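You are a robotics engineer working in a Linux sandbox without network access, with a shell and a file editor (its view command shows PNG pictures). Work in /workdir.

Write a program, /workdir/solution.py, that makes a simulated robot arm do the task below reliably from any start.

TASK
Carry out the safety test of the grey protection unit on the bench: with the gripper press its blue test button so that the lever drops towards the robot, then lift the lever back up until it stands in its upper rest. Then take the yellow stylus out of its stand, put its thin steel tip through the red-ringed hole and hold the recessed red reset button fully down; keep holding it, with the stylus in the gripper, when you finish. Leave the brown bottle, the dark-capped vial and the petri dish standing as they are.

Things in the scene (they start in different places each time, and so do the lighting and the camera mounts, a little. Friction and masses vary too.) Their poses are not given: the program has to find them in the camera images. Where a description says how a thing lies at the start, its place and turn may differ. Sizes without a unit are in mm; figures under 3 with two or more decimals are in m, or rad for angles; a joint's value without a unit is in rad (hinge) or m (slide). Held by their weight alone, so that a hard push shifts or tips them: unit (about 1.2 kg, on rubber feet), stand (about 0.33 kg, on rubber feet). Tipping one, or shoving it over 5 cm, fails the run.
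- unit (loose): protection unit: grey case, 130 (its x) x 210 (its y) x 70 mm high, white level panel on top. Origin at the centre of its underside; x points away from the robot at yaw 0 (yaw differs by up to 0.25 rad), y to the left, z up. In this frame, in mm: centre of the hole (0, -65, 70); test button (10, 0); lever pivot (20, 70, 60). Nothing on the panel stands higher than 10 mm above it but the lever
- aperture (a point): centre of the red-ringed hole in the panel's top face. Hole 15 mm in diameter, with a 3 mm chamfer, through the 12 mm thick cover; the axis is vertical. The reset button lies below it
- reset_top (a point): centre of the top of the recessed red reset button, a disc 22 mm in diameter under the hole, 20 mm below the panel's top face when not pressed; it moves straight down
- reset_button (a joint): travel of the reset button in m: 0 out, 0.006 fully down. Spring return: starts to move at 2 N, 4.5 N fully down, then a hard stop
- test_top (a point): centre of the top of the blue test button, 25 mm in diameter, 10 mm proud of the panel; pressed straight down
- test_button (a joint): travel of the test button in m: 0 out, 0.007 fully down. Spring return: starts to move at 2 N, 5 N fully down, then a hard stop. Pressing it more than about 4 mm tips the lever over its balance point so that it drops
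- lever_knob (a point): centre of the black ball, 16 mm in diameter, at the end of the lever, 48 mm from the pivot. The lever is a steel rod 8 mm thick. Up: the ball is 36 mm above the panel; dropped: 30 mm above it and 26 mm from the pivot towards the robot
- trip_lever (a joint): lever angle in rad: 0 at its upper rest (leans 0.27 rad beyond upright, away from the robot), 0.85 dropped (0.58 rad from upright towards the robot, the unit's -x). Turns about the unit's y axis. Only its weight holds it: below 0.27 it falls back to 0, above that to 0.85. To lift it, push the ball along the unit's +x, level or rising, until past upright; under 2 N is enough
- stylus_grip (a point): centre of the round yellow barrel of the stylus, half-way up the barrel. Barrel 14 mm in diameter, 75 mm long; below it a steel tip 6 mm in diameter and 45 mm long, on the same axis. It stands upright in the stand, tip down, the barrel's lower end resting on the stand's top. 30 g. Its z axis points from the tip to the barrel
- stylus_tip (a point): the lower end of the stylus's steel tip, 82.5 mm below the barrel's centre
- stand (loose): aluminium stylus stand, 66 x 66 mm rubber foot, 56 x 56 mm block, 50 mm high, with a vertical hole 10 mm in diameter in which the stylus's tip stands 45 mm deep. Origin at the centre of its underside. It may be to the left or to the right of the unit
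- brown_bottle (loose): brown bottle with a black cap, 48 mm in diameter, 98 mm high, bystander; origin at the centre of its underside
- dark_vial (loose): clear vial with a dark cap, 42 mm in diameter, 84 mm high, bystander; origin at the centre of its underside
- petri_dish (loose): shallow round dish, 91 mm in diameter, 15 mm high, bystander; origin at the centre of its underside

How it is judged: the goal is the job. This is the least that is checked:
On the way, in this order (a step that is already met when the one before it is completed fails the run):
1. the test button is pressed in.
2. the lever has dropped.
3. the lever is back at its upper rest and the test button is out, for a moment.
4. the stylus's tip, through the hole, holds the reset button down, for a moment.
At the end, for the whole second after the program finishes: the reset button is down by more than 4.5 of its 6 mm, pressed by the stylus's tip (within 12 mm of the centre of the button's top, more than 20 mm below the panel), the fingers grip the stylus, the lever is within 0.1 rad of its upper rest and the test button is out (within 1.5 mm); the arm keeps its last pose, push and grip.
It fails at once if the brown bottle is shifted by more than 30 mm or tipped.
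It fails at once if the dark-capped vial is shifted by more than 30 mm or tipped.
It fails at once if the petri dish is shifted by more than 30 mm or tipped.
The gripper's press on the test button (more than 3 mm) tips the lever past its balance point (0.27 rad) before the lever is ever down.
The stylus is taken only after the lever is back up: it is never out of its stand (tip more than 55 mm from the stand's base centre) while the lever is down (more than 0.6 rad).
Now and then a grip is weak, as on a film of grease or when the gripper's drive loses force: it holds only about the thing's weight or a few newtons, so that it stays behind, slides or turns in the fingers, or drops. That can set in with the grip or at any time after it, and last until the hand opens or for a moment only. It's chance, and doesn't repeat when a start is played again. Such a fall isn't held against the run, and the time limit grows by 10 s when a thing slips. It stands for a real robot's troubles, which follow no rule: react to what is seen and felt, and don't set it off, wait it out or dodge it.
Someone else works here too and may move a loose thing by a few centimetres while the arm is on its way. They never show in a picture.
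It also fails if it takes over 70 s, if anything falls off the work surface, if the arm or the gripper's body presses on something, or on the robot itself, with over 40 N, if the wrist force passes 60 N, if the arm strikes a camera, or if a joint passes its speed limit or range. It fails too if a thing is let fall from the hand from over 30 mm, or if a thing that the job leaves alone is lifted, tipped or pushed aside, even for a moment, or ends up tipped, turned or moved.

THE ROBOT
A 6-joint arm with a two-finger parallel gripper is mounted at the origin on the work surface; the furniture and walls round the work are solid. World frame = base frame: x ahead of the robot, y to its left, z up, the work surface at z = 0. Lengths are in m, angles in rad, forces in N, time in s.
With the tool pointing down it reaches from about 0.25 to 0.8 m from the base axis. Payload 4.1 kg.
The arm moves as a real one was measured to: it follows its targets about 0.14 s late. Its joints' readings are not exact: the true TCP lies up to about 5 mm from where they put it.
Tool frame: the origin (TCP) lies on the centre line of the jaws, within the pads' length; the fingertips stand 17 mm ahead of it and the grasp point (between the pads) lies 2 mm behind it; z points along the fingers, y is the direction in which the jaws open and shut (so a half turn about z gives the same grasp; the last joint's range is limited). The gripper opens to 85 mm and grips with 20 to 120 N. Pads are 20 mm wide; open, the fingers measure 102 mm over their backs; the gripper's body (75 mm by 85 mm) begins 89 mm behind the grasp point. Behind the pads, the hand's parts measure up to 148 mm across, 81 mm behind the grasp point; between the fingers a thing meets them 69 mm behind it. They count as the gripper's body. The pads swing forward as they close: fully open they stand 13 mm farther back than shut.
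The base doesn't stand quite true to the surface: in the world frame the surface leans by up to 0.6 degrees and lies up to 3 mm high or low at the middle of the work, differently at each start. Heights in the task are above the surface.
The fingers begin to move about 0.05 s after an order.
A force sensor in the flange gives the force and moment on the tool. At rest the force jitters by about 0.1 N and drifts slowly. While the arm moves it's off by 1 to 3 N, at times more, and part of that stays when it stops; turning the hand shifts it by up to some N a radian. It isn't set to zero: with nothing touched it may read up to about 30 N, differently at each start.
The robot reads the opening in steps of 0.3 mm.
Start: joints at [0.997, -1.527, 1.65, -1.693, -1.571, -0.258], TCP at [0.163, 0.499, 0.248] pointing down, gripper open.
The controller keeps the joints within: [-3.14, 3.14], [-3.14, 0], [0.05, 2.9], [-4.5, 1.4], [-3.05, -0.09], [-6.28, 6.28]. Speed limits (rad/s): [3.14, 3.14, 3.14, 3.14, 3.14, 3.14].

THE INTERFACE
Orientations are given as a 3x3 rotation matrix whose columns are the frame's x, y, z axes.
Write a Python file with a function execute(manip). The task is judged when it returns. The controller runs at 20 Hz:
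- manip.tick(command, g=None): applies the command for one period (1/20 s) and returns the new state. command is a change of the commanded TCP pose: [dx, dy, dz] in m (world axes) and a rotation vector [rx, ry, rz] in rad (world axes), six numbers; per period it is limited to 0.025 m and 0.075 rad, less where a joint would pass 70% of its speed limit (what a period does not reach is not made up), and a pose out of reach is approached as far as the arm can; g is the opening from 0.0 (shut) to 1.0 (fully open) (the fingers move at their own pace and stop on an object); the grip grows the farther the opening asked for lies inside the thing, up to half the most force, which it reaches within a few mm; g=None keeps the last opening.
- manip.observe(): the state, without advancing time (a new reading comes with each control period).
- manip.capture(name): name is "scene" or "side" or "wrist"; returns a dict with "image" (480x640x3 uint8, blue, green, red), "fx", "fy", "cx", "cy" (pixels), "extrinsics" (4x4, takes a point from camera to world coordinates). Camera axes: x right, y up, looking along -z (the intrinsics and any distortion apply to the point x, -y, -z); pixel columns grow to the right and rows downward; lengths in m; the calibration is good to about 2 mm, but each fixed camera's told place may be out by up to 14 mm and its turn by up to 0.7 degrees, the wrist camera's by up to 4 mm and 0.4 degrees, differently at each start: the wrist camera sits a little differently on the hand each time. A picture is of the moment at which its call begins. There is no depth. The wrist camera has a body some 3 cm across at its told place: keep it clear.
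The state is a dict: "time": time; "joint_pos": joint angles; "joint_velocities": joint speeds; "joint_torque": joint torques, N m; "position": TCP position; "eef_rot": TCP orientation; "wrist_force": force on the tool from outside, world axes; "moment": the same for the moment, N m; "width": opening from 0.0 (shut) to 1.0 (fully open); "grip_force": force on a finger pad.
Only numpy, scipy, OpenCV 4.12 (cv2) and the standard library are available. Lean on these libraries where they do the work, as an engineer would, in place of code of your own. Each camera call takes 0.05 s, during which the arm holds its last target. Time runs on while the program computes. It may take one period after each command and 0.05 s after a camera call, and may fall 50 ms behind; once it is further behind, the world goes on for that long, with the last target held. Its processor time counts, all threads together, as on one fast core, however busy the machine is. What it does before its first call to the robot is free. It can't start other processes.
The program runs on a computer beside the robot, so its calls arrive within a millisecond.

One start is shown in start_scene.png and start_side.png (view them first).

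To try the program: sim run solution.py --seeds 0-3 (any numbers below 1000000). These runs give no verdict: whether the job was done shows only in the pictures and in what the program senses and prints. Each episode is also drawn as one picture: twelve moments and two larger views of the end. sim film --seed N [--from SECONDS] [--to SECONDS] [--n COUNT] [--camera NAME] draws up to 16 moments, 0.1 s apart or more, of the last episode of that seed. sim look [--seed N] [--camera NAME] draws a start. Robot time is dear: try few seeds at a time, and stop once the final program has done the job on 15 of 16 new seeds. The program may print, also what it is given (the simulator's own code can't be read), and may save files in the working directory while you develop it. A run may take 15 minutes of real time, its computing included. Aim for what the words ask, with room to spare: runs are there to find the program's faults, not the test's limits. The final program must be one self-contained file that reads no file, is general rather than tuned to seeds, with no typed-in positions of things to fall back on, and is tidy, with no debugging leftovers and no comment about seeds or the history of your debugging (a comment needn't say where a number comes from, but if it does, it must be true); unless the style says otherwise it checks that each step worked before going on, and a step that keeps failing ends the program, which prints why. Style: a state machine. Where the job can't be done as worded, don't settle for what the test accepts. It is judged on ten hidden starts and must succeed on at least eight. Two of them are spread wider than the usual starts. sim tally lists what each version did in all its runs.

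View /workdir/start_scene.png

View /workdir/start_side.png

```bash
cd /workdir; ls -la; sim --help; sim run --help; sim look --help; sim film --help; nproc; python3 -c "import cv2,scipy,numpy;print(cv2.__version__,scipy.__version__,numpy.__version__)"
```

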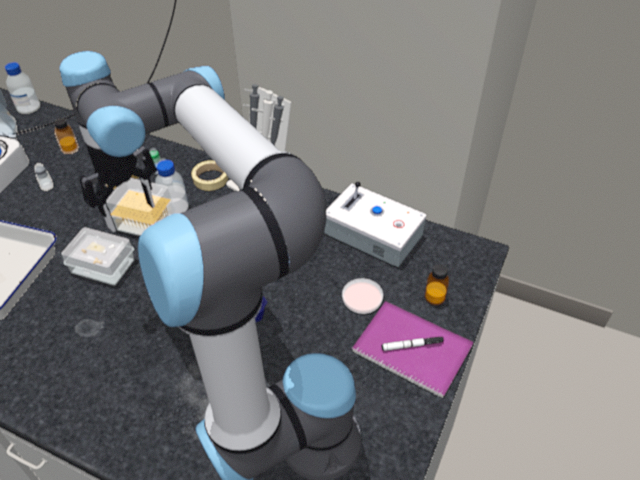

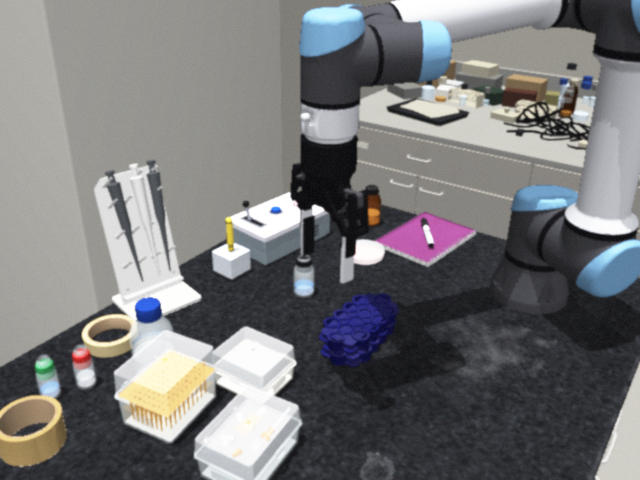

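```text
total 940
drwxr-xr-x  3 agent agent   4096 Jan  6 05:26 .
drwxr-xr-x 23 root  root    4096 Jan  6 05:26 ..
drwxr-xr-x  2 agent agent   4096 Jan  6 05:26 pics
-rw-r--r--  1 agent agent 461956 Jan  1  1970 start_scene.png
-rw-r--r--  1 agent agent 484221 Jan  1  1970 start_side.png
usage: sim [-h] {run,look,film,tally} ...

positional arguments:
  {run,look,film,tally}

options:
  -h, --help            show this help message and exit
usage: sim run [-h] [--seeds SEEDS] [--film] program

positional arguments:
  program

options:
  -h, --help     show this help message and exit
  --seeds SEEDS
  --film
usage: sim look [-h] [--seed SEED] [--camera CAMERA]

options:
  -h, --help       show this help message and exit
  --seed SEED
  --camera CAMERA
usage: sim film [-h] [--seed SEED] [--from START] [--to STOP] [--n N]
                [--camera CAMERA]

options:
  -h, --help       show this help message and exit
  --seed SEED
  --from START
  --to STOP
  --n N
  --camera CAMERA
4
4.12.0 1.16.1 2.3.5
```

```bash
cd /workdir; for s in 0 1 2 3 4 5; do sim look --seed $s; done; sim look --seed 0 --camera wrist; ls pics
```

```text
picture: /workdir/pics/look_1.png
picture: /workdir/pics/look_2.png
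picture: /workdir/pics/look_3.png
picture: /workdir/pics/look_4.png
picture: /workdir/pics/look_5.png
picture: /workdir/pics/look_6.png
picture: /workdir/pics/look_7.png
look_1.png
look_2.png
look_3.png
look_4.png
look_5.png
look_6.png
look_7.png
```

```bash
cd /workdir; python3 -c "
import cv2,numpy as np
ims=[cv2.imread(f'pics/look_{i}.png') for i in range(1,8)]
print([i.shape for i in ims])
cv2.imwrite('m.png',np.vstack([np.hstack(ims[0:3]),np.hstack(ims[3:6])]))
"
```

View /workdir/m.png

View /workdir/pics/look_7.png

```text
[(480, 640, 3), (480, 640, 3), (480, 640, 3), (480, 640, 3), (480, 640, 3), (480, 640, 3), (480, 640, 3)]
```

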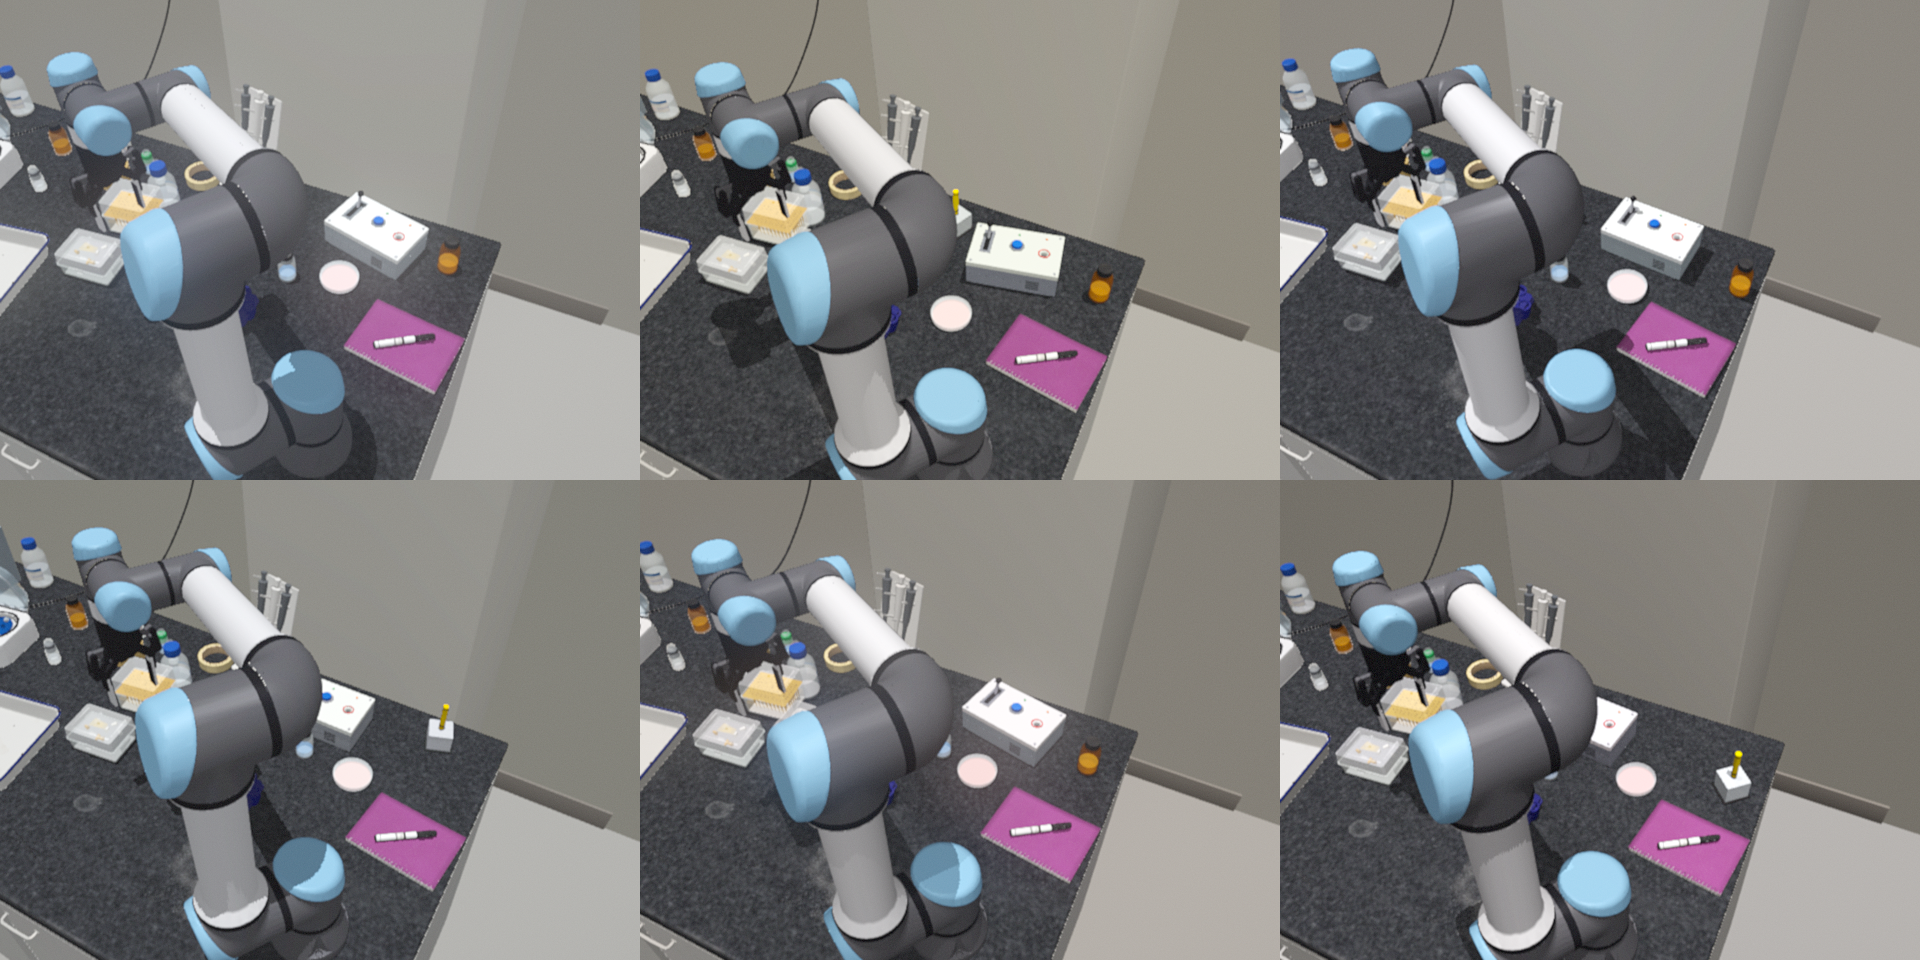

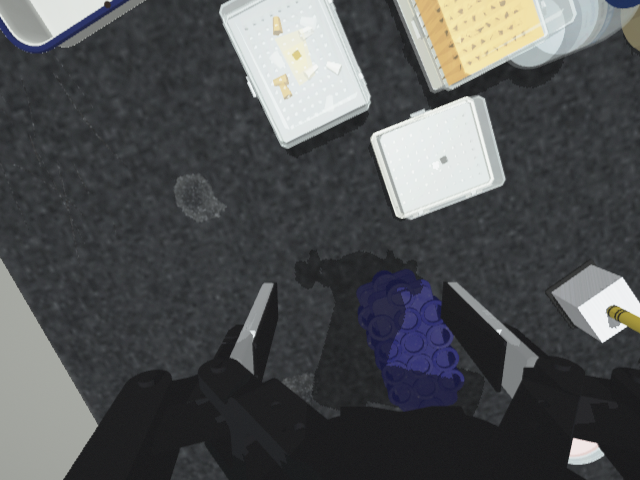

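```bash
cd /workdir; mkdir -p d; cat > probe.py <<'E'
import numpy as np, pickle, cv2
np.set_printoptions(precision=4,suppress=True)
def execute(m):
    s=m.observe(); print(s)
    for n in ['scene','side','wrist']:
        c=m.capture(n); print(n,{k:v for k,v in c.items() if k!='image'})
        cv2.imwrite(f'/workdir/d/p_{n}.png',c['image'])
    T=np.eye(4);T[:3,:3]=s['eef_rot'];T[:3,3]=s['position']
    print(np.linalg.inv(T)@c['extrinsics'])
E
sim run probe.py --seeds 0
```

```text
seed 0: ran (1.45 s)
  peaks (forces smoothed over 0.04 s; joint_speed as a share of its limit): {'wrist_N': 0.03, 'joint_speed': 0.0}
  printed:
    {'time': 0.0, 'joint_pos': array([ 0.9969, -1.5271,  1.6496, -1.6932, -1.5708, -0.2581]), 'joint_velocities': array([ 0.0006, -0.0002, -0.0014,  0.0006, -0.0008, -0.0003]), 'joint_torque': array([ -0.0041, -24.9676, -22.9602,  -2.5237,  -0.012 ,   0.0034]), 'position': array([0.1631, 0.499 , 0.2481]), 'eef_rot': array([[ 0.3106,  0.9506, -0.0001],
           [ 0.9506, -0.3106, -0.0001],
           [-0.0001, -0.    , -1.    ]]), 'wrist_force': array([  3.6259,   6.8381, -11.4455]), 'moment': array([ 0.1695, -0.2134, -0.0729]), 'grip_force': 0.0, 'width': 0.9983606557377049}
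    scene {'fx': 625.8744589138995, 'fy': 625.8744589138995, 'cx': 318.3546587135921, 'cy': 246.04150831529853, 'extrinsics': array([[ 0.4215,  0.6687, -0.6126, -0.4869],
           [-0.9062,  0.2845, -0.313 , -0.28  ],
           [-0.035 ,  0.687 ,  0.7258,  1.1228],
           [ 0.    ,  0.    ,  0.    ,  1.    ]])}
    side {'fx': 637.0868809303862, 'fy': 637.0868809303862, 'cx': 310.88019243060324, 'cy': 223.25372843090375, 'extrinsics': array([[-0.8158,  0.2508, -0.5211, -0.3012],
           [-0.5781, -0.3763,  0.724 ,  1.1351],
           [-0.0145,  0.8919,  0.452 ,  0.6816],
           [ 0.    ,  0.    ,  0.    ,  1.    ]])}
    wrist {'fx': 358.4400017986379, 'fy': 358.4400017986379, 'cx': 321.5973790870147, 'cy': 243.0235271393638, 'extrinsics': array([[ 0.9504,  0.3021,  0.0738,  0.1672],
           [-0.311 ,  0.9237,  0.2238,  0.571 ],
           [-0.0005, -0.2357,  0.9718,  0.4191],
           [ 0.    ,  0.    ,  0.    ,  1.    ]])}
    [[-0.0005  0.9719  0.2356  0.0697]
     [ 1.      0.0003  0.0006 -0.0184]
     [ 0.0005  0.2356 -0.9719 -0.171 ]
     [ 0.      0.      0.      1.    ]]
1 run
```

```bash
cd /workdir; cat > t.py <<'E'
import numpy as np
np.set_printoptions(precision=3,suppress=True)
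S=(625.87,318.35,246.04,np.array([[ 0.4215,  0.6687, -0.6126, -0.4869],[-0.9062,  0.2845, -0.313 , -0.28  ],[-0.035 ,  0.687 ,  0.7258,  1.1228]]))
D=(637.08,310.88,223.25,np.array([[-0.8158,  0.2508, -0.5211, -0.3012],[-0.5781, -0.3763,  0.724 ,  1.1351],[-0.0145,  0.8919,  0.452 ,  0.6816]]))
def bp(C,u,v,z):
    f,cx,cy,E=C; d=E[:,:3]@[(u-cx)/f,-(v-cy)/f,-1]; return E[:,3]+d*(z-E[2,3])/d[2]
for n,a in dict(btn=(378,221,.08),btn3=(326,217,.08),btn5=(300,230,.08),stand3=(440,245,.05),stand5=(455,295,.05),stand1=(316,210,.05),corner=(500,243,0),edge=(330,190,0),edge2=(150,130,0),petri=(339,277,.01),vial=(287,275,0),pip=(255,170,0),bottle=(448,268,0)).items(): print(n,bp(S,*a))
for n,a in dict(pip=(155,300,0),stand=(231,252,.05),btn=(275,210,.08),blue=(358,345,0),bot=(150,360,0)).items(): print(n,bp(D,*a))
for z in (.2,.25,.3): print(bp(D,135,170,z))
E
python3 t.py
```

```text
btn [0.523 0.074 0.08 ]
btn3 [0.487 0.193 0.08 ]
btn5 [0.423 0.231 0.08 ]
stand3 [ 0.533 -0.079  0.05 ]
stand5 [ 0.402 -0.153  0.05 ]
stand1 [0.529 0.24  0.05 ]
corner [ 0.644 -0.201  0.   ]
edge [0.662 0.263 0.   ]
edge2 [0.701 0.882 0.   ]
petri [0.381 0.113 0.01 ]
vial [0.346 0.233 0.   ]
pip [0.658 0.492 0.   ]
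bottle [ 0.516 -0.109  0.   ]
pip [0.545 0.476 0.   ]
stand [0.487 0.318 0.05 ]
btn [0.495 0.163 0.08 ]
blue [0.15  0.376 0.   ]
bot [0.416 0.605 0.   ]
[0.688 0.367 0.2  ]
[0.586 0.446 0.25 ]
[0.483 0.526 0.3  ]
```

```bash
cd /workdir; cat > lib.py <<'E'
import numpy as np, pickle, cv2, time
from scipy.spatial.transform import Rotation as Rot
np.set_printoptions(precision=4,suppress=True,linewidth=200)
def down(yaw): return Rot.from_euler('z',yaw).as_matrix()@np.diag([1.,-1,-1])
class Arm:
    def __init__(s,m):
        s.m=m; s.st=m.observe(); s.p=s.st['position'].copy(); s.R=s.st['eef_rot'].copy(); s.shots=[]
    def step(s,p,R,g=None):
        s.st=s.m.tick(np.r_[p-s.p,Rot.from_matrix(R@s.R.T).as_rotvec()],g); s.p=np.array(p); s.R=R
    def move(s,p,R=None,g=None,v=.35,w=1.2,settle=8):
        R=s.R if R is None else R; p=np.array(p,float); p0,R0=s.p,s.R; rv=Rot.from_matrix(R@R0.T).as_rotvec()
        n=int(max(np.linalg.norm(p-p0)/v,np.linalg.norm(rv)/w,.2)*20*1.57)+1
        for i in range(1,n+1):
            a=.5-.5*np.cos(np.pi*i/n); s.step(p0+a*(p-p0),Rot.from_rotvec(a*rv).as_matrix()@R0,g)
        for i in range(settle): s.step(p,R,g)
    def shot(s,tag,cam='wrist'):
        st=s.m.observe(); c=s.m.capture(cam); c['st']=st; c['tag']=tag; s.shots.append(c); return c
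E
cat lib.py > probe.py; cat >> probe.py <<'E'
def execute(m):
    a=Arm(m)
    a.shot('side0','side')
    a.move([.25,.35,.36],down(.6),settle=0)
    a.move([.40,.12,.36],down(0),g=0); print(a.st['position'],a.st['joint_pos'],a.st['wrist_force']); a.shot('o0')
    a.move([.40,.12,.36],down(np.pi/2)); a.shot('o90')
    a.move([.48,.12,.36],down(np.pi*.99)); a.shot('o180');print(a.st['position'],a.st['joint_pos'],a.st['wrist_force'])
    a.shot('side','side'); a.shot('scene','scene')
    a.move([.50,.15,.2]); a.shot('l180')
    a.move([.50,.15,.16],g=.4); a.shot('ll180')
    a.move([.50,.15,.2],down(np.pi/2),g=1); a.shot('l90')
    a.move([.47,.15,.2],down(0),g=0); a.shot('l0')
    k=int(time.time())%100000
    pickle.dump(a.shots,open(f'/workdir/d/pr_{k}.pkl','wb')); print(k)
E
sim run probe.py --seeds 0; sim run probe.py --seeds 3; ls d
cat > sheet.py <<'E'
import sys,pickle,cv2,numpy as np
sh=pickle.load(open(sys.argv[1],'rb'))
if len(sys.argv)>2: sh=[sh[int(i)] for i in sys.argv[2].split(',')]
ims=[cv2.putText(c['image'].copy(),f"{i} {c['tag']} {c['st']['time']:.1f}",(5,20),0,.6,(0,255,0),2) for i,c in enumerate(sh)]
n=3 if len(ims)>4 else 2
while len(ims)%n: ims.append(ims[0]*0)
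cv2.imwrite('m.png',np.vstack([np.hstack(ims[i:i+n]) for i in range(0,len(ims),n)]))
E
```

```text
seed 0: ran (16.2 s)
  peaks (forces smoothed over 0.04 s; joint_speed as a share of its limit): {'wrist_N': 1.47, 'joint_speed': 0.37}
  printed:
    [0.4  0.12 0.36] [-0.0351 -1.7832  1.5957 -1.3833 -1.5708 -0.0351] [  7.9314   2.6933 -11.7778]
    [0.48 0.12 0.36] [-0.0293 -1.5955  1.4323 -1.4076 -1.5708 -3.1393] [ -2.697    1.22   -11.5954]
    13402
seed 0 drawn, picture: /workdir/pics/film_2_0.png
1 run
seed 3: ran (16.2 s)
  peaks (forces smoothed over 0.04 s; joint_speed as a share of its limit): {'wrist_N': 1.47, 'joint_speed': 0.37}; upsets: ['unit was moved 25 mm at 8.3 s']
  printed:
    [0.4  0.12 0.36] [-0.0351 -1.7832  1.5957 -1.3833 -1.5708 -0.0352] [ 3.4081 -0.9753 -0.123 ]
    [0.48 0.12 0.36] [-0.0293 -1.5955  1.4325 -1.4077 -1.5708 -3.1394] [ 1.1499 -0.5326 -0.0257]
    13419
seed 3 drawn, picture: /workdir/pics/film_3_3.png
1 run
p_scene.png
p_side.png
p_wrist.png
pr_13402.pkl
pr_13419.pkl
```

```bash
cd /workdir; python3 sheet.py d/pr_13402.pkl 1,2,3,4,5,6,7,8,9; cp m.png m1.png; python3 sheet.py d/pr_13419.pkl 1,2,3,4,5,6,7,8,9
```

View /workdir/m1.png

View /workdir/m.png

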